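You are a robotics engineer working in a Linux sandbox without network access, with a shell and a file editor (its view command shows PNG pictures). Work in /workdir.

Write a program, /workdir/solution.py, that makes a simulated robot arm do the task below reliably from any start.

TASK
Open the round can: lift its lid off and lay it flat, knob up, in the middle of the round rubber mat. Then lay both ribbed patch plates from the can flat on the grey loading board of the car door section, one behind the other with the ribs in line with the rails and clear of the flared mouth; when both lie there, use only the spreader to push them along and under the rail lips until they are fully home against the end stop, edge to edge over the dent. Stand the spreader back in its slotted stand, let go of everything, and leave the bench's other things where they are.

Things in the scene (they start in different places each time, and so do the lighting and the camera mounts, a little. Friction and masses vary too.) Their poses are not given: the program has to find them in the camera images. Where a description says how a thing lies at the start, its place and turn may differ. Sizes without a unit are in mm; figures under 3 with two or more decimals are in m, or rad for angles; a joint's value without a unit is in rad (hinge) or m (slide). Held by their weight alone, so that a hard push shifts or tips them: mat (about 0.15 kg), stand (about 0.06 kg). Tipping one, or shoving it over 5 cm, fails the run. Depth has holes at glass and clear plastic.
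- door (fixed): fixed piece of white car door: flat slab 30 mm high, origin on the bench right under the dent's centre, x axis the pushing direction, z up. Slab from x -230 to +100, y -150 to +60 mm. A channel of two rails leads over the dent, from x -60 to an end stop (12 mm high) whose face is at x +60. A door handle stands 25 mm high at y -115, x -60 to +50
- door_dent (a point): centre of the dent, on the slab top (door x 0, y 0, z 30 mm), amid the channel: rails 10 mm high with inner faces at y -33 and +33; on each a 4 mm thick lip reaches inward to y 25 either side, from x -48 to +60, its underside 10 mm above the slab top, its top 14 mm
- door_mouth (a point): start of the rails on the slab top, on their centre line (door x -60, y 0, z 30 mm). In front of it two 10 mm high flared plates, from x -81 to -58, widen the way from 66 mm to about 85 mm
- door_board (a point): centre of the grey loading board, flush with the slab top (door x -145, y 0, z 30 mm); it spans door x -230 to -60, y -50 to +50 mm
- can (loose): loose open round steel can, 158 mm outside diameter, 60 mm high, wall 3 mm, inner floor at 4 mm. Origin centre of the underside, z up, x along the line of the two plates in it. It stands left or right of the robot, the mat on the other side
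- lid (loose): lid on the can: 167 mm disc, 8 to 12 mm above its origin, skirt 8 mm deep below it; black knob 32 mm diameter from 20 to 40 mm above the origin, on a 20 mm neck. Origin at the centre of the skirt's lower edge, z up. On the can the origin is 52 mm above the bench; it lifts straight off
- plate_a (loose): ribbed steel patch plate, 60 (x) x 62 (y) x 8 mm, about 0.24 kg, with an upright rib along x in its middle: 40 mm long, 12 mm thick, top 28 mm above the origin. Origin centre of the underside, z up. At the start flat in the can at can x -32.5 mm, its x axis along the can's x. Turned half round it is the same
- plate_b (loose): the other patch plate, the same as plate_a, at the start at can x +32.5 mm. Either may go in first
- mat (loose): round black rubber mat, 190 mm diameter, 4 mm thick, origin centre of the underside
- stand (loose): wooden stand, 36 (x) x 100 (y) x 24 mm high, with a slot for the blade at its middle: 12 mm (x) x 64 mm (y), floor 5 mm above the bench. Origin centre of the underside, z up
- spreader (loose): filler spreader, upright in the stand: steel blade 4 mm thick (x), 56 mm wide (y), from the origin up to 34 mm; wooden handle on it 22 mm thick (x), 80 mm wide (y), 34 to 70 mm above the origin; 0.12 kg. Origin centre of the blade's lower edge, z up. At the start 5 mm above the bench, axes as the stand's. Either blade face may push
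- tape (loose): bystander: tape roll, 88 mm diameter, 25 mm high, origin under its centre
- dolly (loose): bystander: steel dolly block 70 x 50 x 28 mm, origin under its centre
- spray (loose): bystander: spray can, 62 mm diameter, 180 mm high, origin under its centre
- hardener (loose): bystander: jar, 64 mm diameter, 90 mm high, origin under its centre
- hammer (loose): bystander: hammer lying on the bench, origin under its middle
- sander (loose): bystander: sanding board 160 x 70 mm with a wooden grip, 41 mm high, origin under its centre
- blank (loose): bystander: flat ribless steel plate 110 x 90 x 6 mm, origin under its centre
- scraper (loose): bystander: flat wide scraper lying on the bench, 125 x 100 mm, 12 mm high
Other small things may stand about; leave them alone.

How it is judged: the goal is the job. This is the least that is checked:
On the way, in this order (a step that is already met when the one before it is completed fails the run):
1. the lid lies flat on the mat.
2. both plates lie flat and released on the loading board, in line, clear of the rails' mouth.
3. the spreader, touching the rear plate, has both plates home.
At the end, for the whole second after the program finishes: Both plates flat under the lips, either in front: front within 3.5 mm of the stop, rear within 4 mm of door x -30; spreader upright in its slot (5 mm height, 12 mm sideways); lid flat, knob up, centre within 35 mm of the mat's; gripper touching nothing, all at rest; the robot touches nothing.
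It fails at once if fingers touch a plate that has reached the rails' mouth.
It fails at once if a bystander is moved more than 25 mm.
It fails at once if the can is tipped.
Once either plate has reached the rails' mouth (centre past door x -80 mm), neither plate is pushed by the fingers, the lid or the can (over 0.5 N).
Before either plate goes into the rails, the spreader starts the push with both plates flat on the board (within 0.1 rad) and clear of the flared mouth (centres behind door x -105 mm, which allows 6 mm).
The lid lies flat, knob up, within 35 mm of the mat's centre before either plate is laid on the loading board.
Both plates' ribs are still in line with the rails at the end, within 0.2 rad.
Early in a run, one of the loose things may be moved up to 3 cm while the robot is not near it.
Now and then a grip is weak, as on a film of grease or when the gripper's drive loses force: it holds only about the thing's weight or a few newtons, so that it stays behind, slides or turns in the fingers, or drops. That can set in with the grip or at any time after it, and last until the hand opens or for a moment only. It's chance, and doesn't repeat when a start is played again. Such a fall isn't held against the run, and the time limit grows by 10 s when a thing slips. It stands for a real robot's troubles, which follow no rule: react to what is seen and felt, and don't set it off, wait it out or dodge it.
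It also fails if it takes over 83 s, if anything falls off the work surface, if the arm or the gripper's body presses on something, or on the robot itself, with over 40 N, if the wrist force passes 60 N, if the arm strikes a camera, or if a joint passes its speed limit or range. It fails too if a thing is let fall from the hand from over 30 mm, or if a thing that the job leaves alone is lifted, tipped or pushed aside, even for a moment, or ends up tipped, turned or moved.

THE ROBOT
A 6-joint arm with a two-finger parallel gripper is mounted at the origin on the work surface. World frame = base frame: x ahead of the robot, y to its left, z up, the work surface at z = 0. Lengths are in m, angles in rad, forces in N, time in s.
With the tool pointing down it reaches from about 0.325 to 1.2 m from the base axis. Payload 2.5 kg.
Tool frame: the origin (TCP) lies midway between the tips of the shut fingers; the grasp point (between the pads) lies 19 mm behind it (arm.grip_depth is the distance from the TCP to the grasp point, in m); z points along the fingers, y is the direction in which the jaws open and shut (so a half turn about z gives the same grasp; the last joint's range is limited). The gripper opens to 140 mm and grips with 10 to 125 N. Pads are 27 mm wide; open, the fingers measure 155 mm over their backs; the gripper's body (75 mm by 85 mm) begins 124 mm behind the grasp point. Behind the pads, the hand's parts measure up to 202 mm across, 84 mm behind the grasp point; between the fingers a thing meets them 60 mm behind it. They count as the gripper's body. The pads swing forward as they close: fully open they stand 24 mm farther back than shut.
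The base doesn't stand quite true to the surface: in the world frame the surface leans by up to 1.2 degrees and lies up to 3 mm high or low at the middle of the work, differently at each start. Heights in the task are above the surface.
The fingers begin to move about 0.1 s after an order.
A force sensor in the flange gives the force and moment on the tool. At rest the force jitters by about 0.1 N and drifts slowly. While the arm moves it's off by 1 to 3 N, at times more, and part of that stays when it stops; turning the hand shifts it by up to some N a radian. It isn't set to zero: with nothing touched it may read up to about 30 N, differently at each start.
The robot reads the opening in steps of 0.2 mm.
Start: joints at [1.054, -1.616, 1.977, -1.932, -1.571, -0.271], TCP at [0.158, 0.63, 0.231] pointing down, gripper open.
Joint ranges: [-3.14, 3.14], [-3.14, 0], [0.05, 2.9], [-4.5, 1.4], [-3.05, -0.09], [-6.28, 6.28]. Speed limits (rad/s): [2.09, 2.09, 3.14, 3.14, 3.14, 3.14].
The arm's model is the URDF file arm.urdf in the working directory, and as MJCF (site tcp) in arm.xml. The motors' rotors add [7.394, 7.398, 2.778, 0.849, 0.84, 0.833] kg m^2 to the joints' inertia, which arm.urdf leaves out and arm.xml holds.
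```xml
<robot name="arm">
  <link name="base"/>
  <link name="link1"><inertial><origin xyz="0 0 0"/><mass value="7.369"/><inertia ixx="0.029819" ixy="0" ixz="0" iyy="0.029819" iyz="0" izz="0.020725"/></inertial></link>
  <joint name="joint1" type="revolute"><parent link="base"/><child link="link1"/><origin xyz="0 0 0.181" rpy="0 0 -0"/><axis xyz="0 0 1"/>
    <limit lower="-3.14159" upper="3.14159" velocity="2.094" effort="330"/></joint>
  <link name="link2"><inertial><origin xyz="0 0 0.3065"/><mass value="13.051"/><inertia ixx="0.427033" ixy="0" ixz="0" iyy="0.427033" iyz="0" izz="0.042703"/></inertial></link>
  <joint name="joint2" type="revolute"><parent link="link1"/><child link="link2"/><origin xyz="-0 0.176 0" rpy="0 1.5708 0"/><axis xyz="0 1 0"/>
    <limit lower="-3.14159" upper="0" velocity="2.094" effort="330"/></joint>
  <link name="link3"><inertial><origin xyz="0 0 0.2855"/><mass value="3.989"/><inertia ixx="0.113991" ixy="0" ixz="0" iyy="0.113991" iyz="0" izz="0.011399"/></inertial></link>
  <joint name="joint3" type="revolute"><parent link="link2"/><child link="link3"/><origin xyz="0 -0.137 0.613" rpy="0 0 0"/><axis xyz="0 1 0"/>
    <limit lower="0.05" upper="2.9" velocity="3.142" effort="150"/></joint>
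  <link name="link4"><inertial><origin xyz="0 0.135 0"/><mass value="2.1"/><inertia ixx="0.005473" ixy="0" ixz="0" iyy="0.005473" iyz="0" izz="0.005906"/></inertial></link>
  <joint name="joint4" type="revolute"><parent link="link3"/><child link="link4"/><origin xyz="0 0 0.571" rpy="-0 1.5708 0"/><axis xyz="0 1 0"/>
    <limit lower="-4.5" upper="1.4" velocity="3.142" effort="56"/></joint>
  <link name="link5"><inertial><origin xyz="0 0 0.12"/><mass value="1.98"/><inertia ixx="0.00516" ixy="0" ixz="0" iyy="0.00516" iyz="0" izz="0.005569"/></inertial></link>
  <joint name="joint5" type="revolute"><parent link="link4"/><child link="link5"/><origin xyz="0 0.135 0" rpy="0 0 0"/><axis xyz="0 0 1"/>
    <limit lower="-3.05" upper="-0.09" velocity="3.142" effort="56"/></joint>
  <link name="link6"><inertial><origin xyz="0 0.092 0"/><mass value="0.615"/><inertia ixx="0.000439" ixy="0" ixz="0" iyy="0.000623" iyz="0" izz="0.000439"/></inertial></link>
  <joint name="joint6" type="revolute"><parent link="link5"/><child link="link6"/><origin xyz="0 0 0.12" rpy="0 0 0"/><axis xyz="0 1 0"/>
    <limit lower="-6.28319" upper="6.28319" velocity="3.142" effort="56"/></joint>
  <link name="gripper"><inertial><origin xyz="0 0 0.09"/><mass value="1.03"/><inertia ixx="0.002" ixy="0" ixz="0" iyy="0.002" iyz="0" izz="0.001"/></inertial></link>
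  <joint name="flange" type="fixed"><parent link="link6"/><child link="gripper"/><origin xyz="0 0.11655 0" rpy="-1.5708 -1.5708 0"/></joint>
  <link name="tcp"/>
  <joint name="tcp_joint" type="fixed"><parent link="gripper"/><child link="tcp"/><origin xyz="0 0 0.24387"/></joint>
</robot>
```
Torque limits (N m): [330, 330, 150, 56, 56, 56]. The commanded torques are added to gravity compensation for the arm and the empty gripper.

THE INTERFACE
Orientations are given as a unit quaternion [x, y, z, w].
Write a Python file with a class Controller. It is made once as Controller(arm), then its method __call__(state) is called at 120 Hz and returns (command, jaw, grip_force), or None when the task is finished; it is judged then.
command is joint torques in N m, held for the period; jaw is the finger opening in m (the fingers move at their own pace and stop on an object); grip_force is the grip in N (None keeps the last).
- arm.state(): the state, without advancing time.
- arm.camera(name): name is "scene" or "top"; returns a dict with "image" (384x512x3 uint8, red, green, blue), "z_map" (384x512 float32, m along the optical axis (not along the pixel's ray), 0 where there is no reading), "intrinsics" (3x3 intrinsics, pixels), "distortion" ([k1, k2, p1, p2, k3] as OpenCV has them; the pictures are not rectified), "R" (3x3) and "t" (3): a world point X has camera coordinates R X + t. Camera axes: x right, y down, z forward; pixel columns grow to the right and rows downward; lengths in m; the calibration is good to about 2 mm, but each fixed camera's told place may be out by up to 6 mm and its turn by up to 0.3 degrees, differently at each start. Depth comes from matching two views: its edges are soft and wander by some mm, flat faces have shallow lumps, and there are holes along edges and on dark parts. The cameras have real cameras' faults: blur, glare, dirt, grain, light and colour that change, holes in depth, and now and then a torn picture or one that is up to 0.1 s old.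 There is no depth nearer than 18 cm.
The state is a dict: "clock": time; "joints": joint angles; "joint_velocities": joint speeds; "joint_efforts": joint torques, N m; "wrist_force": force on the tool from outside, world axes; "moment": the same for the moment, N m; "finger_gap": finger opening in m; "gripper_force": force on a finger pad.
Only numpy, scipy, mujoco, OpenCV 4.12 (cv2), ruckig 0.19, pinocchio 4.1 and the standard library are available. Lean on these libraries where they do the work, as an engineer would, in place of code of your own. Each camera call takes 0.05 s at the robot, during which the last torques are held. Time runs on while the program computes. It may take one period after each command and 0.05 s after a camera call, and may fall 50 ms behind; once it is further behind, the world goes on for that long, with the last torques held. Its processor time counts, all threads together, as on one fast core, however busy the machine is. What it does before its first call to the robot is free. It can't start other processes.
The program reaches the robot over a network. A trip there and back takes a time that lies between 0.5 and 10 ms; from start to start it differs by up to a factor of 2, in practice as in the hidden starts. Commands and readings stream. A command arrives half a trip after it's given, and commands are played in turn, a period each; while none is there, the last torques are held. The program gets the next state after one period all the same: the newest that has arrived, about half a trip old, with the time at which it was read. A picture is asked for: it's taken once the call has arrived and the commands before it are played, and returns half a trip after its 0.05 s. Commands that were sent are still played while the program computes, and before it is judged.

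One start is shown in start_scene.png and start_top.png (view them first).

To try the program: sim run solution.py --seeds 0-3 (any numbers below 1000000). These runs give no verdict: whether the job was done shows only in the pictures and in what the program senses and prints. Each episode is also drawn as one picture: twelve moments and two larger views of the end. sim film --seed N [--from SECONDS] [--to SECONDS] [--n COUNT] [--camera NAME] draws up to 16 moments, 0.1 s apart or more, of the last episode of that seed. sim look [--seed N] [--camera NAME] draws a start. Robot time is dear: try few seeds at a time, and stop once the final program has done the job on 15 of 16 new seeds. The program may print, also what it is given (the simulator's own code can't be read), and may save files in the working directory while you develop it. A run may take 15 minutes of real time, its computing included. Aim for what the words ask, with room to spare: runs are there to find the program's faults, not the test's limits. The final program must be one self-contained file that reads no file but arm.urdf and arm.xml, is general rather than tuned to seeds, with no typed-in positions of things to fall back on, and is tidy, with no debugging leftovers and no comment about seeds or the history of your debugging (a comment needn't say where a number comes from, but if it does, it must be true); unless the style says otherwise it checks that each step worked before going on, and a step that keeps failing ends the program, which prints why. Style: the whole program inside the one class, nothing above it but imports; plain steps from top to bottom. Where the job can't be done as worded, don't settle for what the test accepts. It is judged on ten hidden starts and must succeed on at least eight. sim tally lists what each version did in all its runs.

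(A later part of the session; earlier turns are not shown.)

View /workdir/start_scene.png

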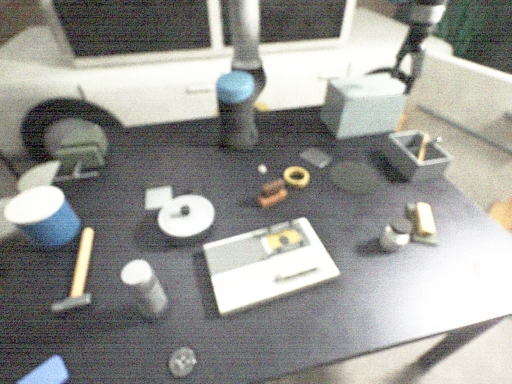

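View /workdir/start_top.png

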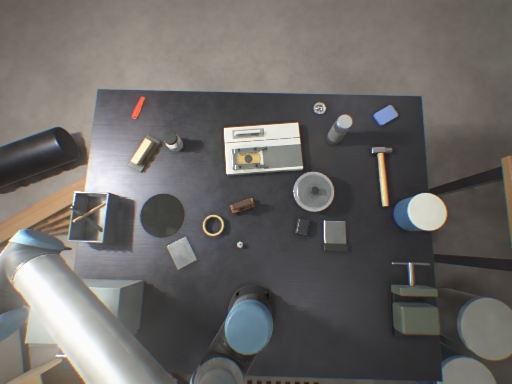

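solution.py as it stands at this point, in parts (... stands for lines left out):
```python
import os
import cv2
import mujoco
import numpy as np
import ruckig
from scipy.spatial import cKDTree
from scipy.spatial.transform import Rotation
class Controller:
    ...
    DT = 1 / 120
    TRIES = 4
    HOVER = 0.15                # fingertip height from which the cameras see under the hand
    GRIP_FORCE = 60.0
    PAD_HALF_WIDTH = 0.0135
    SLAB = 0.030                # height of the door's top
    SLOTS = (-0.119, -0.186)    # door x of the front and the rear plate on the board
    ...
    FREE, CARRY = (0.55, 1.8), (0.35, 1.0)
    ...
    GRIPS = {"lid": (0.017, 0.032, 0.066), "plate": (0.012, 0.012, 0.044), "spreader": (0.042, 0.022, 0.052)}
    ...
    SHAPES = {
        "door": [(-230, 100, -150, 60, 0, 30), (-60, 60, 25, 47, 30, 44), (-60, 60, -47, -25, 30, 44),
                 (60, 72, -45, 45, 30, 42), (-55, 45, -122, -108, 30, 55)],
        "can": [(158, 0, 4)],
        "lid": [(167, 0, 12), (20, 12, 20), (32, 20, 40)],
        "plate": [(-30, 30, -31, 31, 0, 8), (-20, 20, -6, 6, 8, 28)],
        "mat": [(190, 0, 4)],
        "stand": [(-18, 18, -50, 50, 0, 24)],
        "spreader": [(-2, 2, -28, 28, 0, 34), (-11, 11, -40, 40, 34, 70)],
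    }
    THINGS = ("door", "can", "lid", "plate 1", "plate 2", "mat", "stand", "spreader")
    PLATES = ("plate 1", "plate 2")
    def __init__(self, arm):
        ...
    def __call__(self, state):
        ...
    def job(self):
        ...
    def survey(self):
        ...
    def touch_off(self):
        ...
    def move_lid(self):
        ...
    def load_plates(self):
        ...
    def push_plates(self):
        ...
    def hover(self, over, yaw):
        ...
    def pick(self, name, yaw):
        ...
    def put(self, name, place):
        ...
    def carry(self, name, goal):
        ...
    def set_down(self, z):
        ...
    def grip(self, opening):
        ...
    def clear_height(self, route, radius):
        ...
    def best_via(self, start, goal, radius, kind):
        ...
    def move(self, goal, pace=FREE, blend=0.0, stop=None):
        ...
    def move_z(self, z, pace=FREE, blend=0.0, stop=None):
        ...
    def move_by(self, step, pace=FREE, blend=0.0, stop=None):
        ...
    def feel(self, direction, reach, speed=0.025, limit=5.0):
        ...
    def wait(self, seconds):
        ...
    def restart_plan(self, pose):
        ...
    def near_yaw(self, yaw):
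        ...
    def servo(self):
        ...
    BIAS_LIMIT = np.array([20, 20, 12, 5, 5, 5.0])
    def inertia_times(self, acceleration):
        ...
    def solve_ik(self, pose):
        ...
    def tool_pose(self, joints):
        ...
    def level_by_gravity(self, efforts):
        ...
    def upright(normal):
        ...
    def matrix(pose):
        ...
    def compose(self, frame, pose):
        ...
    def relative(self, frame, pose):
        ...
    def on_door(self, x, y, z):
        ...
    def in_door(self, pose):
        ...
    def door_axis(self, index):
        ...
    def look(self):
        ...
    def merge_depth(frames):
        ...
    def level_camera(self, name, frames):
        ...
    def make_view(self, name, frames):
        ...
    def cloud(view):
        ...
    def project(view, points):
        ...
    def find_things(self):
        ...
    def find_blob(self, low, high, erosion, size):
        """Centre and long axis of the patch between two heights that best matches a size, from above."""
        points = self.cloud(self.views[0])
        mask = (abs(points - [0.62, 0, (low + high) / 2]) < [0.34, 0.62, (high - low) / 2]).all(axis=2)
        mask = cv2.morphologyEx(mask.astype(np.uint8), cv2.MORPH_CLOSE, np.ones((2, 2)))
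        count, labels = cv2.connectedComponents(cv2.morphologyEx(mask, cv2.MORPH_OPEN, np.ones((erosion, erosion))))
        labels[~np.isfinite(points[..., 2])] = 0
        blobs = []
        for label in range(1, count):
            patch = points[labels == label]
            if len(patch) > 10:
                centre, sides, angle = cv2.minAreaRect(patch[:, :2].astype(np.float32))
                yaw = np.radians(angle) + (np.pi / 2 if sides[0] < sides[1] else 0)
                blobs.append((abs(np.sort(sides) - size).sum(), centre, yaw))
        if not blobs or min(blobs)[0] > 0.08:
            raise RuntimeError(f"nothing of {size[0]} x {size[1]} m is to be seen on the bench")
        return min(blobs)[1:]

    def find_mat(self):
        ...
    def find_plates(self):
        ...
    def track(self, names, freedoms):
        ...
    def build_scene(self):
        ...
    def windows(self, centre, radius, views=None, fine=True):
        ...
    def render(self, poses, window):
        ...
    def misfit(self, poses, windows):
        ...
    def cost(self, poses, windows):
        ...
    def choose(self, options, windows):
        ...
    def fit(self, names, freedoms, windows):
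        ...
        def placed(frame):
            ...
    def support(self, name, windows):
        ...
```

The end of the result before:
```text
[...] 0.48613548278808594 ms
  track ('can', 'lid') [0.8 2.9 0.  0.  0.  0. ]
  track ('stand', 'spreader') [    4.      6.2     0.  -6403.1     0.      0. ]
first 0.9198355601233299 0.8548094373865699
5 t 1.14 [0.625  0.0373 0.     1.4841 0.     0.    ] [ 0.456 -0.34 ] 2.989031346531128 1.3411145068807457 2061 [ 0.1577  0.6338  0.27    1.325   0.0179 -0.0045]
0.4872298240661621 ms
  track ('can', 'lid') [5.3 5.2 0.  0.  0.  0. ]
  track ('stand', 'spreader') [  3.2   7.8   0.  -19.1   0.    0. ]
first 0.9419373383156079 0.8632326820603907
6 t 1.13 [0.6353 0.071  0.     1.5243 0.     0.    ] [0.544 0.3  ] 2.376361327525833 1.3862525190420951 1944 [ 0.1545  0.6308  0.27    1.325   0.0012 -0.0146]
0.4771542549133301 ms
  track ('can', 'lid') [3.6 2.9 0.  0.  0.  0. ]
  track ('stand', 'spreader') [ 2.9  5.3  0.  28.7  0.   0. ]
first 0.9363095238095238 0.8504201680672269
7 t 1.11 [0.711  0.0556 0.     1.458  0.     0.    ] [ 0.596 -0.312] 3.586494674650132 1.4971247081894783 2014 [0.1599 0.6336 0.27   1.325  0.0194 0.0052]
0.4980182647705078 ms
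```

```bash
cd /workdir; sed -i 's/np.ones((2, 2))/np.ones((3, 3))/' solution.py
cat > mkdev.sh <<'E'
#!/bin/bash
# dev.py = solution.py plus a recorder
cp solution.py dev.py
cat >> dev.py <<'P'


import pickle, sys
np.set_printoptions(precision=4, suppress=True, linewidth=150)
_Base = Controller
class Controller(_Base):
    def __init__(s, arm):
        super().__init__(arm); s.log = []; s.looks = []
    def __call__(s, st):
        try:
            r = super().__call__(st)
        except Exception:
            import traceback; print(traceback.format_exc()); r = None
        if s.views and (not s.looks or s.looks[-1][1] is not s.views):
            s.looks.append((st['clock'], s.views, {k: v.copy() for k, v in s.pose.items()}))
        if r is not None and hasattr(s, 'target'):
            s.log.append(np.r_[st['clock'], st['joints'], st['joint_velocities'], s.q, s.qd, r[0], s.bias, s.tilt @ st['wrist_force'], s.tilt @ st['moment'], st['finger_gap'], st['gripper_force'], s.jaw, s.plan.current_position, s.shift])
        if r is None:
            key = '%d_%d' % tuple(np.round(s.tilt[2, :2] * 1e3))
            print('log', key, 'clock', st['clock'])
            L = [(t, [{k: (v[k].astype(np.float16) if k == 'image' else v[k].astype(np.float32) if k == 'depth' else v[k]) for k in ('image', 'depth')} for v in vs], p) for t, vs, p in s.looks]
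            pickle.dump(dict(log=np.array(s.log), looks=L, cameras=s.cameras, tilt=s.tilt, pose=s.pose, clutter=getattr(s, 'clutter', None)), open(f'data/run_{key}.pkl', 'wb'))
        return r
P
E
chmod +x mkdev.sh; ./mkdev.sh; time sim run dev.py --seeds 0
```

```text
seed 0: ran (47.95 s, 0.98 s of it while the program computed)
  peaks (forces smoothed over 0.04 s; joint_speed as a share of its limit): {'wrist_N': 30.69, 'joint_speed': 0.69}
  printed:
      track ('can', 'lid') [ 1.  -0.6  0.   0.   0.   0. ]
      track ('stand', 'spreader') [   -1.7     0.6     0.  -6287.8     0.      0. ]
    first 0.9568225851093274 0.8477064220183487
    touch [-0.0022  0.0027 -0.001 ] [ 0.      0.0233  0.0002 -0.0001 -0.0013  0.0001]
      track ('can', 'lid') [-0.3 -0.3  0.   0.   0.   0. ]
    lid gap 0.02862 59.90067891776562 12.5583
    lid down [ 0.0001 -0.      0.0002  0.     -0.      0.0003] 0.02862
      track ('lid',) [-0.2  2.2  0.   0.   0.   0. ]
    lid 0.9712885154061625 [-0.0002  0.0022  0.004  -1.7706  0.      0.    ]
    plates [ 0.5315 -0.207   0.      0.8879  0.      0.    ] [np.float64(0.9698189134808853), np.float64(0.9240196078431373)]
      track ('stand', 'spreader') [ 0.6 -0.2  0.  -2.3  0.   0. ]
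    plate 1 gap 0.008586 61.30514860153198 21.6083
    plate 1 down [ 0.0001 -0.      0.0002 -0.     -0.      0.0003] 0.008586
      track ('plate 1',) [ -0.5   0.2   0.  -74.4   0.    0. ]
    plate 1 0.9971509971509972 [-0.1189  0.0005  0.03   -0.0744  0.      0.    ]
    plate 2 gap 0.008586 60.95892906188965 28.5083
    plate 2 down [-0.0001  0.      0.     -0.0001  0.     -0.0001] 0.008586
      track ('plate 2',) [-0.6  1.6  0.  -3.3  0.   0. ]
    plate 2 0.9829545454545454 [-0.1845  0.0009  0.03   -0.0033  0.      0.    ]
      track ('stand', 'spreader') [-1.   0.2  0.   6.   0.   0. ]
    spreader gap 0.019715999999999997 59.17552471160889 34.9583
    blade [ 0.0001 -0.0001  0.0001 -0.     -0.0003 -0.0002]
    home [-0.0618 -0.0002  0.0746 -1.5712 -0.0004 -0.0048]
    slot [ 0.0002 -0.      0.      0.     -0.0002  0.0004]
      track ('spreader',) [-0.3  0.7  0.  61.3  0.   0. ]
    0.8736842105263158
    Job done.
    log 1_-11 clock 46.2
seed 0 drawn, picture: /workdir/pics/film_9_0.png
1 run

real	2m15.317s
user	0m0.042s
sys	0m0.001s
```

View /workdir/pics/film_9_0.png

```bash
cd /workdir; cat > pl.py <<'E'
import pickle,sys,numpy as np,cv2
from solution import Controller
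D=pickle.load(open(f'data/run_{sys.argv[1]}.pkl','rb'));L=D['log'];t=L[:,0]
t0,t1=(float(sys.argv[2]),float(sys.argv[3])) if len(sys.argv)>2 else (0,t[-1])
L=L[(t>=t0)&(t<=t1)];t=L[:,0]
c=Controller(None);c.tilt=D['tilt']
E=np.array([c.tool_pose(r[1:7])[:3]-c.tool_pose(r[13:19]-2*r[19:25]/120)[:3] for r in L])*1e3
P=[('xyz',L[:,46:49]),('err mm',E),('F',L[:,37:40]-L[0,37:40]),('M',L[:,40:43]-L[0,40:43]),('gap mm, padF',np.c_[np.minimum(L[:,43]*1e3,70),L[:,44]]),('bias',L[:,31:37])]
W,H=1800,200;im=np.full((H*len(P),W,3),255,np.uint8);cols=[(0,0,255),(0,160,0),(255,0,0),(0,180,200),(200,0,200),(0,0,0)]
for i,(n,Y) in enumerate(P):
    lo,hi=Y.min(),Y.max()+1e-9
    for s in np.arange(np.ceil(t0),t1,2 if t1-t0>20 else .5):
        x=int((s-t0)/(t1-t0)*W);cv2.line(im,(x,i*H),(x,i*H+H),(225,)*3);cv2.putText(im,f'{s:g}',(x,i*H+H-3),0,.4,(0,0,0))
    y=int(i*H+H-10-(0-lo)/(hi-lo)*(H-20));
    if lo<0<hi: cv2.line(im,(0,y),(W,y),(200,)*3)
    for j in range(Y.shape[1]): cv2.polylines(im,[np.c_[(t-t0)/(t1-t0)*W,i*H+H-10-(Y[:,j]-lo)/(hi-lo)*(H-20)].astype(np.int32)],False,cols[j])
    cv2.putText(im,f'{n} {lo:.3f}..{hi:.3f}',(5,i*H+15),0,.55,(0,0,0))
cv2.imwrite('m.png',im)
E
python pl.py 1_-11
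```

View /workdir/m.png

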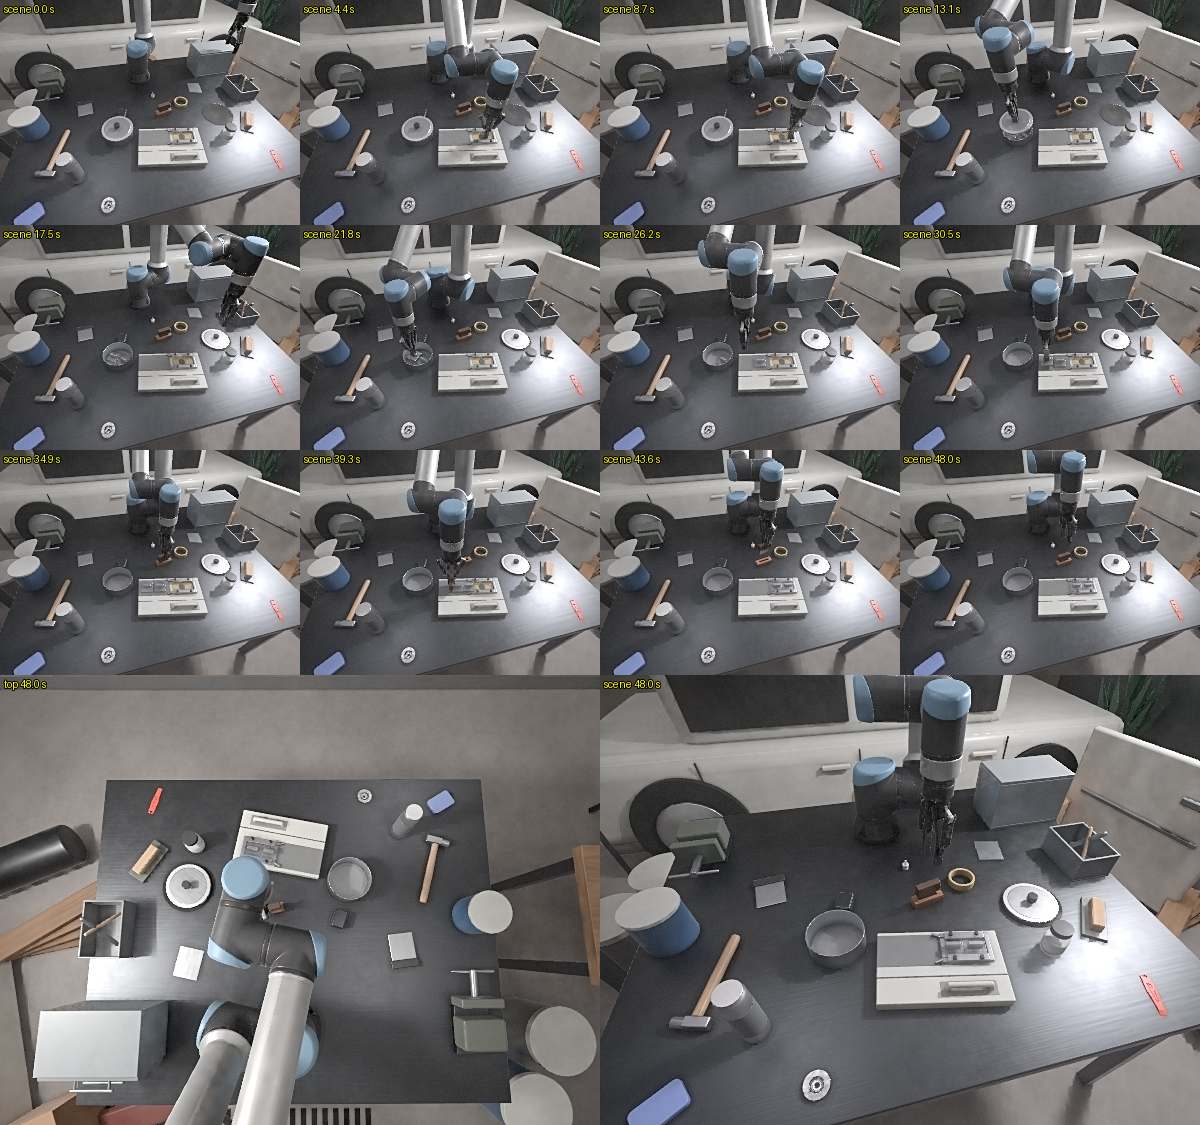

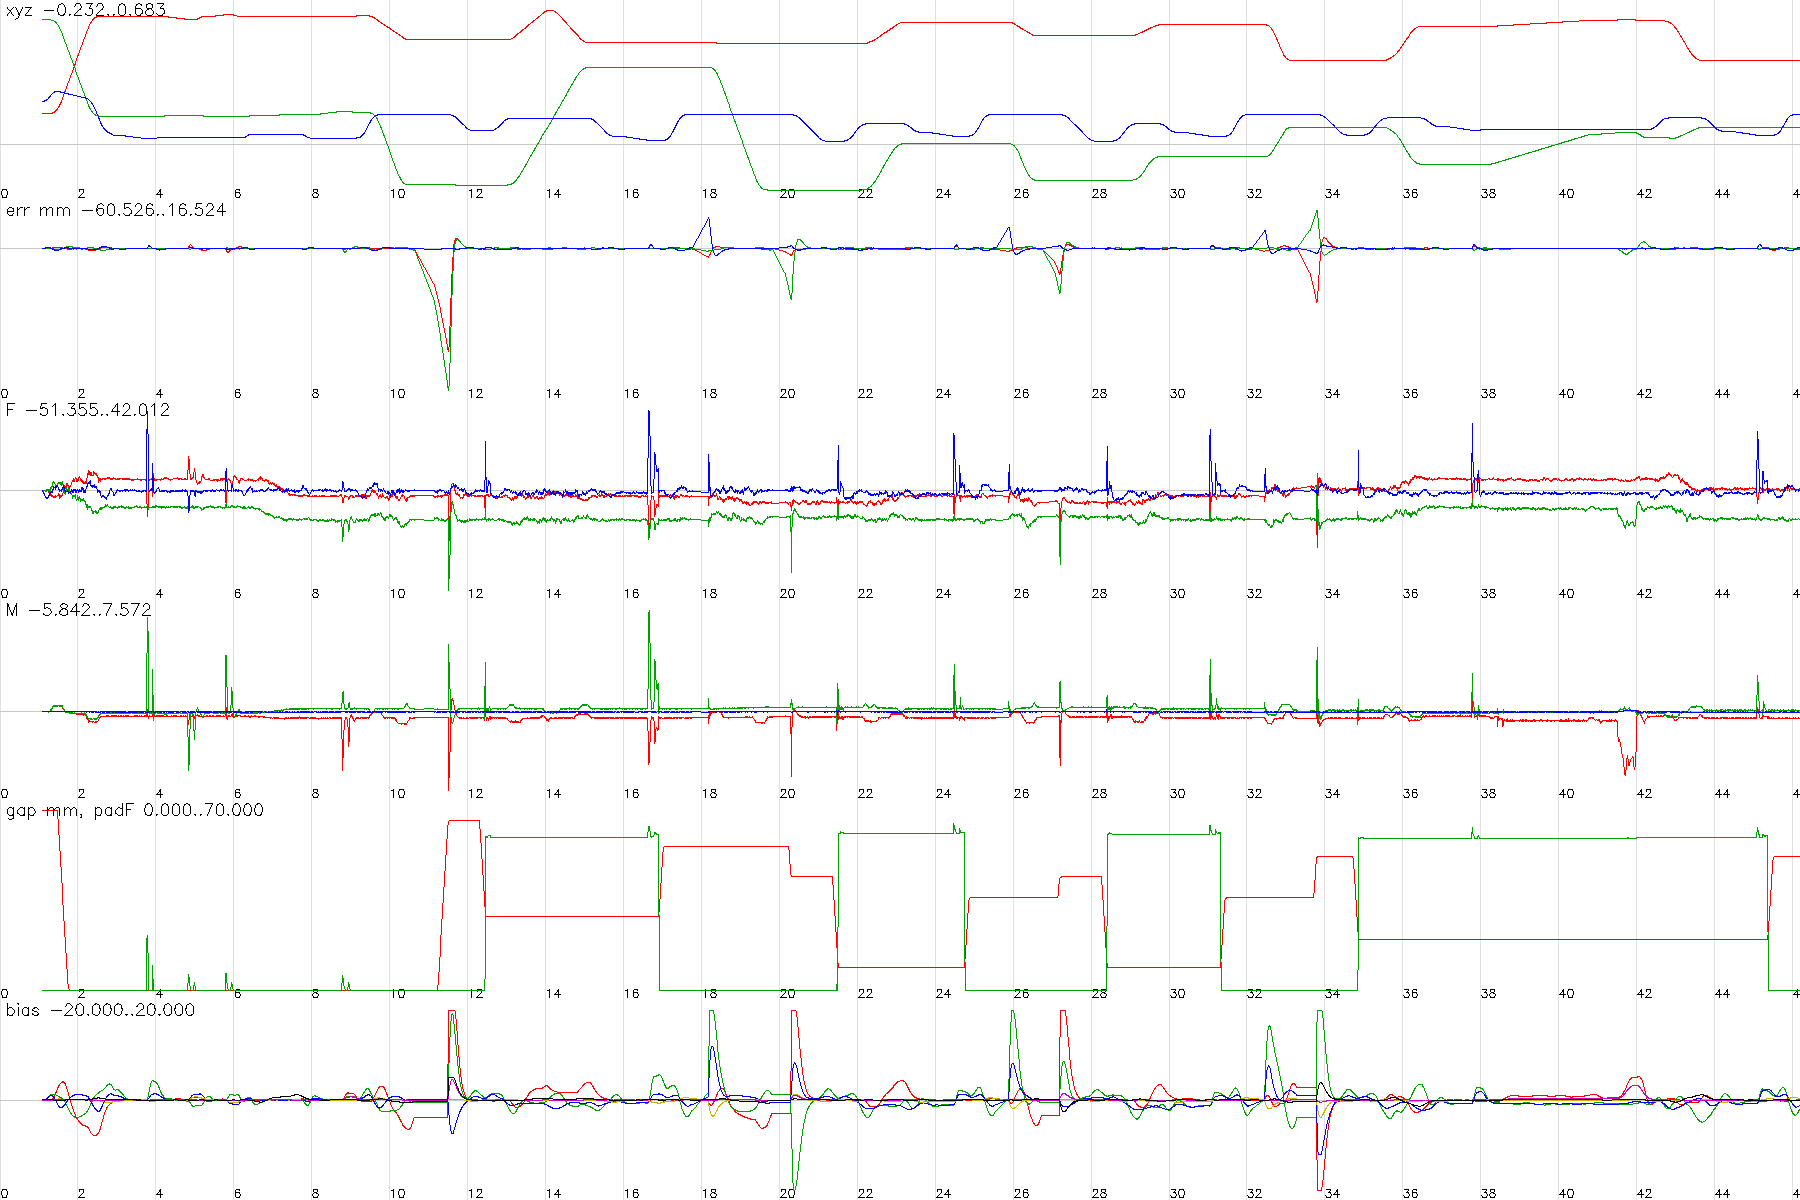

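```bash
cd /workdir; cat > idf.py <<'E'
import pickle,numpy as np,mujoco
from scipy.ndimage import gaussian_filter1d as G
np.set_printoptions(precision=3,suppress=True,linewidth=150)
D=pickle.load(open('data/run_1_-11.pkl','rb'));L=D['log'];t=L[:,0]
m=mujoco.MjModel.from_xml_path('arm.xml');m.opt.gravity[:]=0;d=mujoco.MjData(m)
qd=L[:,7:13];qdd=np.gradient(qd,axis=0)*120;T=[]
for r,a in zip(L,qdd):
    d.qpos[:]=r[1:7];d.qvel[:]=r[7:13];d.qacc[:]=a;mujoco.mj_inverse(m,d);T.append(d.qfrc_inverse.copy())
T=np.array(T)
bad=G((abs(np.gradient(t)-1/120)>.003)*1.+(abs(np.gradient(L[:,39]))>3),12)>1e-3
for lag in(1,2,3):
  print(lag)
  for j in range(6):
    y=G(np.roll(L[:,25+j],lag),3);A=G(np.c_[T[:,j],qd[:,j],np.tanh(qd[:,j]/.01)],3,axis=0);k=~bad&(abs(qd[:,j])>.02)&(L[:,44]<1)
    w=np.linalg.lstsq(A[k],y[k],rcond=None)[0];print(j,w,np.std(A[k]@w-y[k]))
k=np.where((t>24.2)&(t<24.8))[0]
print(np.c_[t[k],L[k,48]*1e3,L[k,37:40],L[k,43]*1e3,L[k,44]][::2])
E
python idf.py; python pl.py 1_-11 34 46
```

View /workdir/m.png

```text
1
0 [1.255 6.27  0.614] 8.147540097076245
1 [ 1.006  6.44  -0.168] 0.5206807531871234
2 [ 1.002  2.955 -0.054] 0.23713397037101705
3 [ 0.982  0.731 -0.025] 0.042503372698714806
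4 [0.945 2.007 0.063] 0.20944978919269155
5 [ 1.011  0.639 -0.008] 0.24275726426926347
2
0 [1.214 8.394 0.198] 11.445555031040387
1 [ 1.003  9.735 -0.53 ] 1.5157633502995629
2 [ 0.995  5.244 -0.201] 0.6963018948295434
3 [ 0.968  0.983 -0.075] 0.11619979897884396
4 [ 0.86   6.694 -0.004] 0.5082901788831282
5 [ 0.969  0.791 -0.034] 0.709678304993692
3
0 [ 1.128 10.77  -0.572] 16.574537178812527
1 [ 0.99  12.93  -0.882] 2.5220067737426377
2 [ 0.979  7.499 -0.343] 1.1598479008508242
3 [ 0.946  1.23  -0.123] 0.1906801876238169
4 [ 0.728 11.333 -0.092] 0.7813123018774417
5 [ 0.895  0.944 -0.072] 1.143000115569576
[[ 24.208  49.621  -0.007 -10.615  -9.167   8.586  60.878]
 [ 24.225  49.121   0.517 -10.77   -8.568   8.586  60.879]
 [ 24.242  48.621   0.633 -10.85   -9.097   8.586  60.878]
 [ 24.258  48.121   0.486 -10.669  -9.363   8.586  60.878]
 [ 24.275  47.621   0.185 -10.674  -8.9     8.586  60.88 ]
 [ 24.292  47.121   0.292 -11.053  -9.379   8.586  60.878]
 [ 24.308  46.621  -0.04  -10.925  -9.135   8.586  60.879]
 [ 24.325  46.121  -0.118 -10.834  -8.347   8.586  60.879]
 [ 24.342  45.621  -0.085 -11.458  -8.771   8.586  60.878]
 [ 24.358  45.121  -0.323 -10.395  -9.17    8.586  60.878]
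 [ 24.375  44.621  -0.079 -10.71   -9.03    8.586  60.879]
 [ 24.392  44.121  -0.653 -10.436  -9.34    8.586  60.878]
 [ 24.408  43.621  -0.154 -10.735  -8.696   8.586  60.879]
 [ 24.425  43.121  -0.259 -10.848  -8.592   8.586  60.879]
 [ 24.442  42.621  -0.649 -10.857  -9.18    8.586  60.878]
 [ 24.458  42.121  -0.615 -11.135  -9.116   8.586  60.879]
 [ 24.475  41.623  -7.677  -9.373  22.126   8.586  64.781]
 [ 24.492  41.178   0.784 -10.751  10.739   8.586  62.586]
 [ 24.508  40.882  -0.899 -11.227   2.851   8.586  61.923]
 [ 24.525  40.83   -1.84   -9.947   0.761   8.586  61.876]
 [ 24.542  41.017   0.777 -10.581  -8.444   8.586  60.953]
 [ 24.558  41.345   0.065 -10.334  -8.943   8.586  60.849]
 [ 24.575  41.713   0.016 -10.608  -9.272   8.586  60.849]
 [ 24.592  42.022   0.151 -10.356  -8.084   8.586  60.853]
 [ 24.608  42.182   0.113 -10.2    -7.967   8.586  60.858]
 [ 24.625  42.216  -1.483 -10.25    5.609   8.586  62.694]
 [ 24.642  42.216  -1.087 -10.447   0.476   8.586  61.695]
 [ 24.658  42.216  -0.034  -9.96   -5.695   8.586  61.142]
 [ 24.675  42.216   0.267 -10.318  -4.673   8.586  61.28 ]
 [ 24.692  42.216  -0.612 -10.4    -3.364   8.586  61.428]
 [ 24.708  42.216  -0.734 -10.658  -3.662   8.586  61.365]
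 [ 24.725  42.216  -0.637 -10.418  -5.621   8.586  61.252]
 [ 24.742  42.216  -0.131 -11.208  -3.945   8.586  61.322]
 [ 24.758  42.216  -0.399 -10.419  -8.988  10.971  21.893]
 [ 24.775  42.216  -0.588 -10.346  -7.391  14.469   0.   ]
 [ 24.792  42.216  -0.58  -10.61   -7.002  18.444   0.   ]]
```

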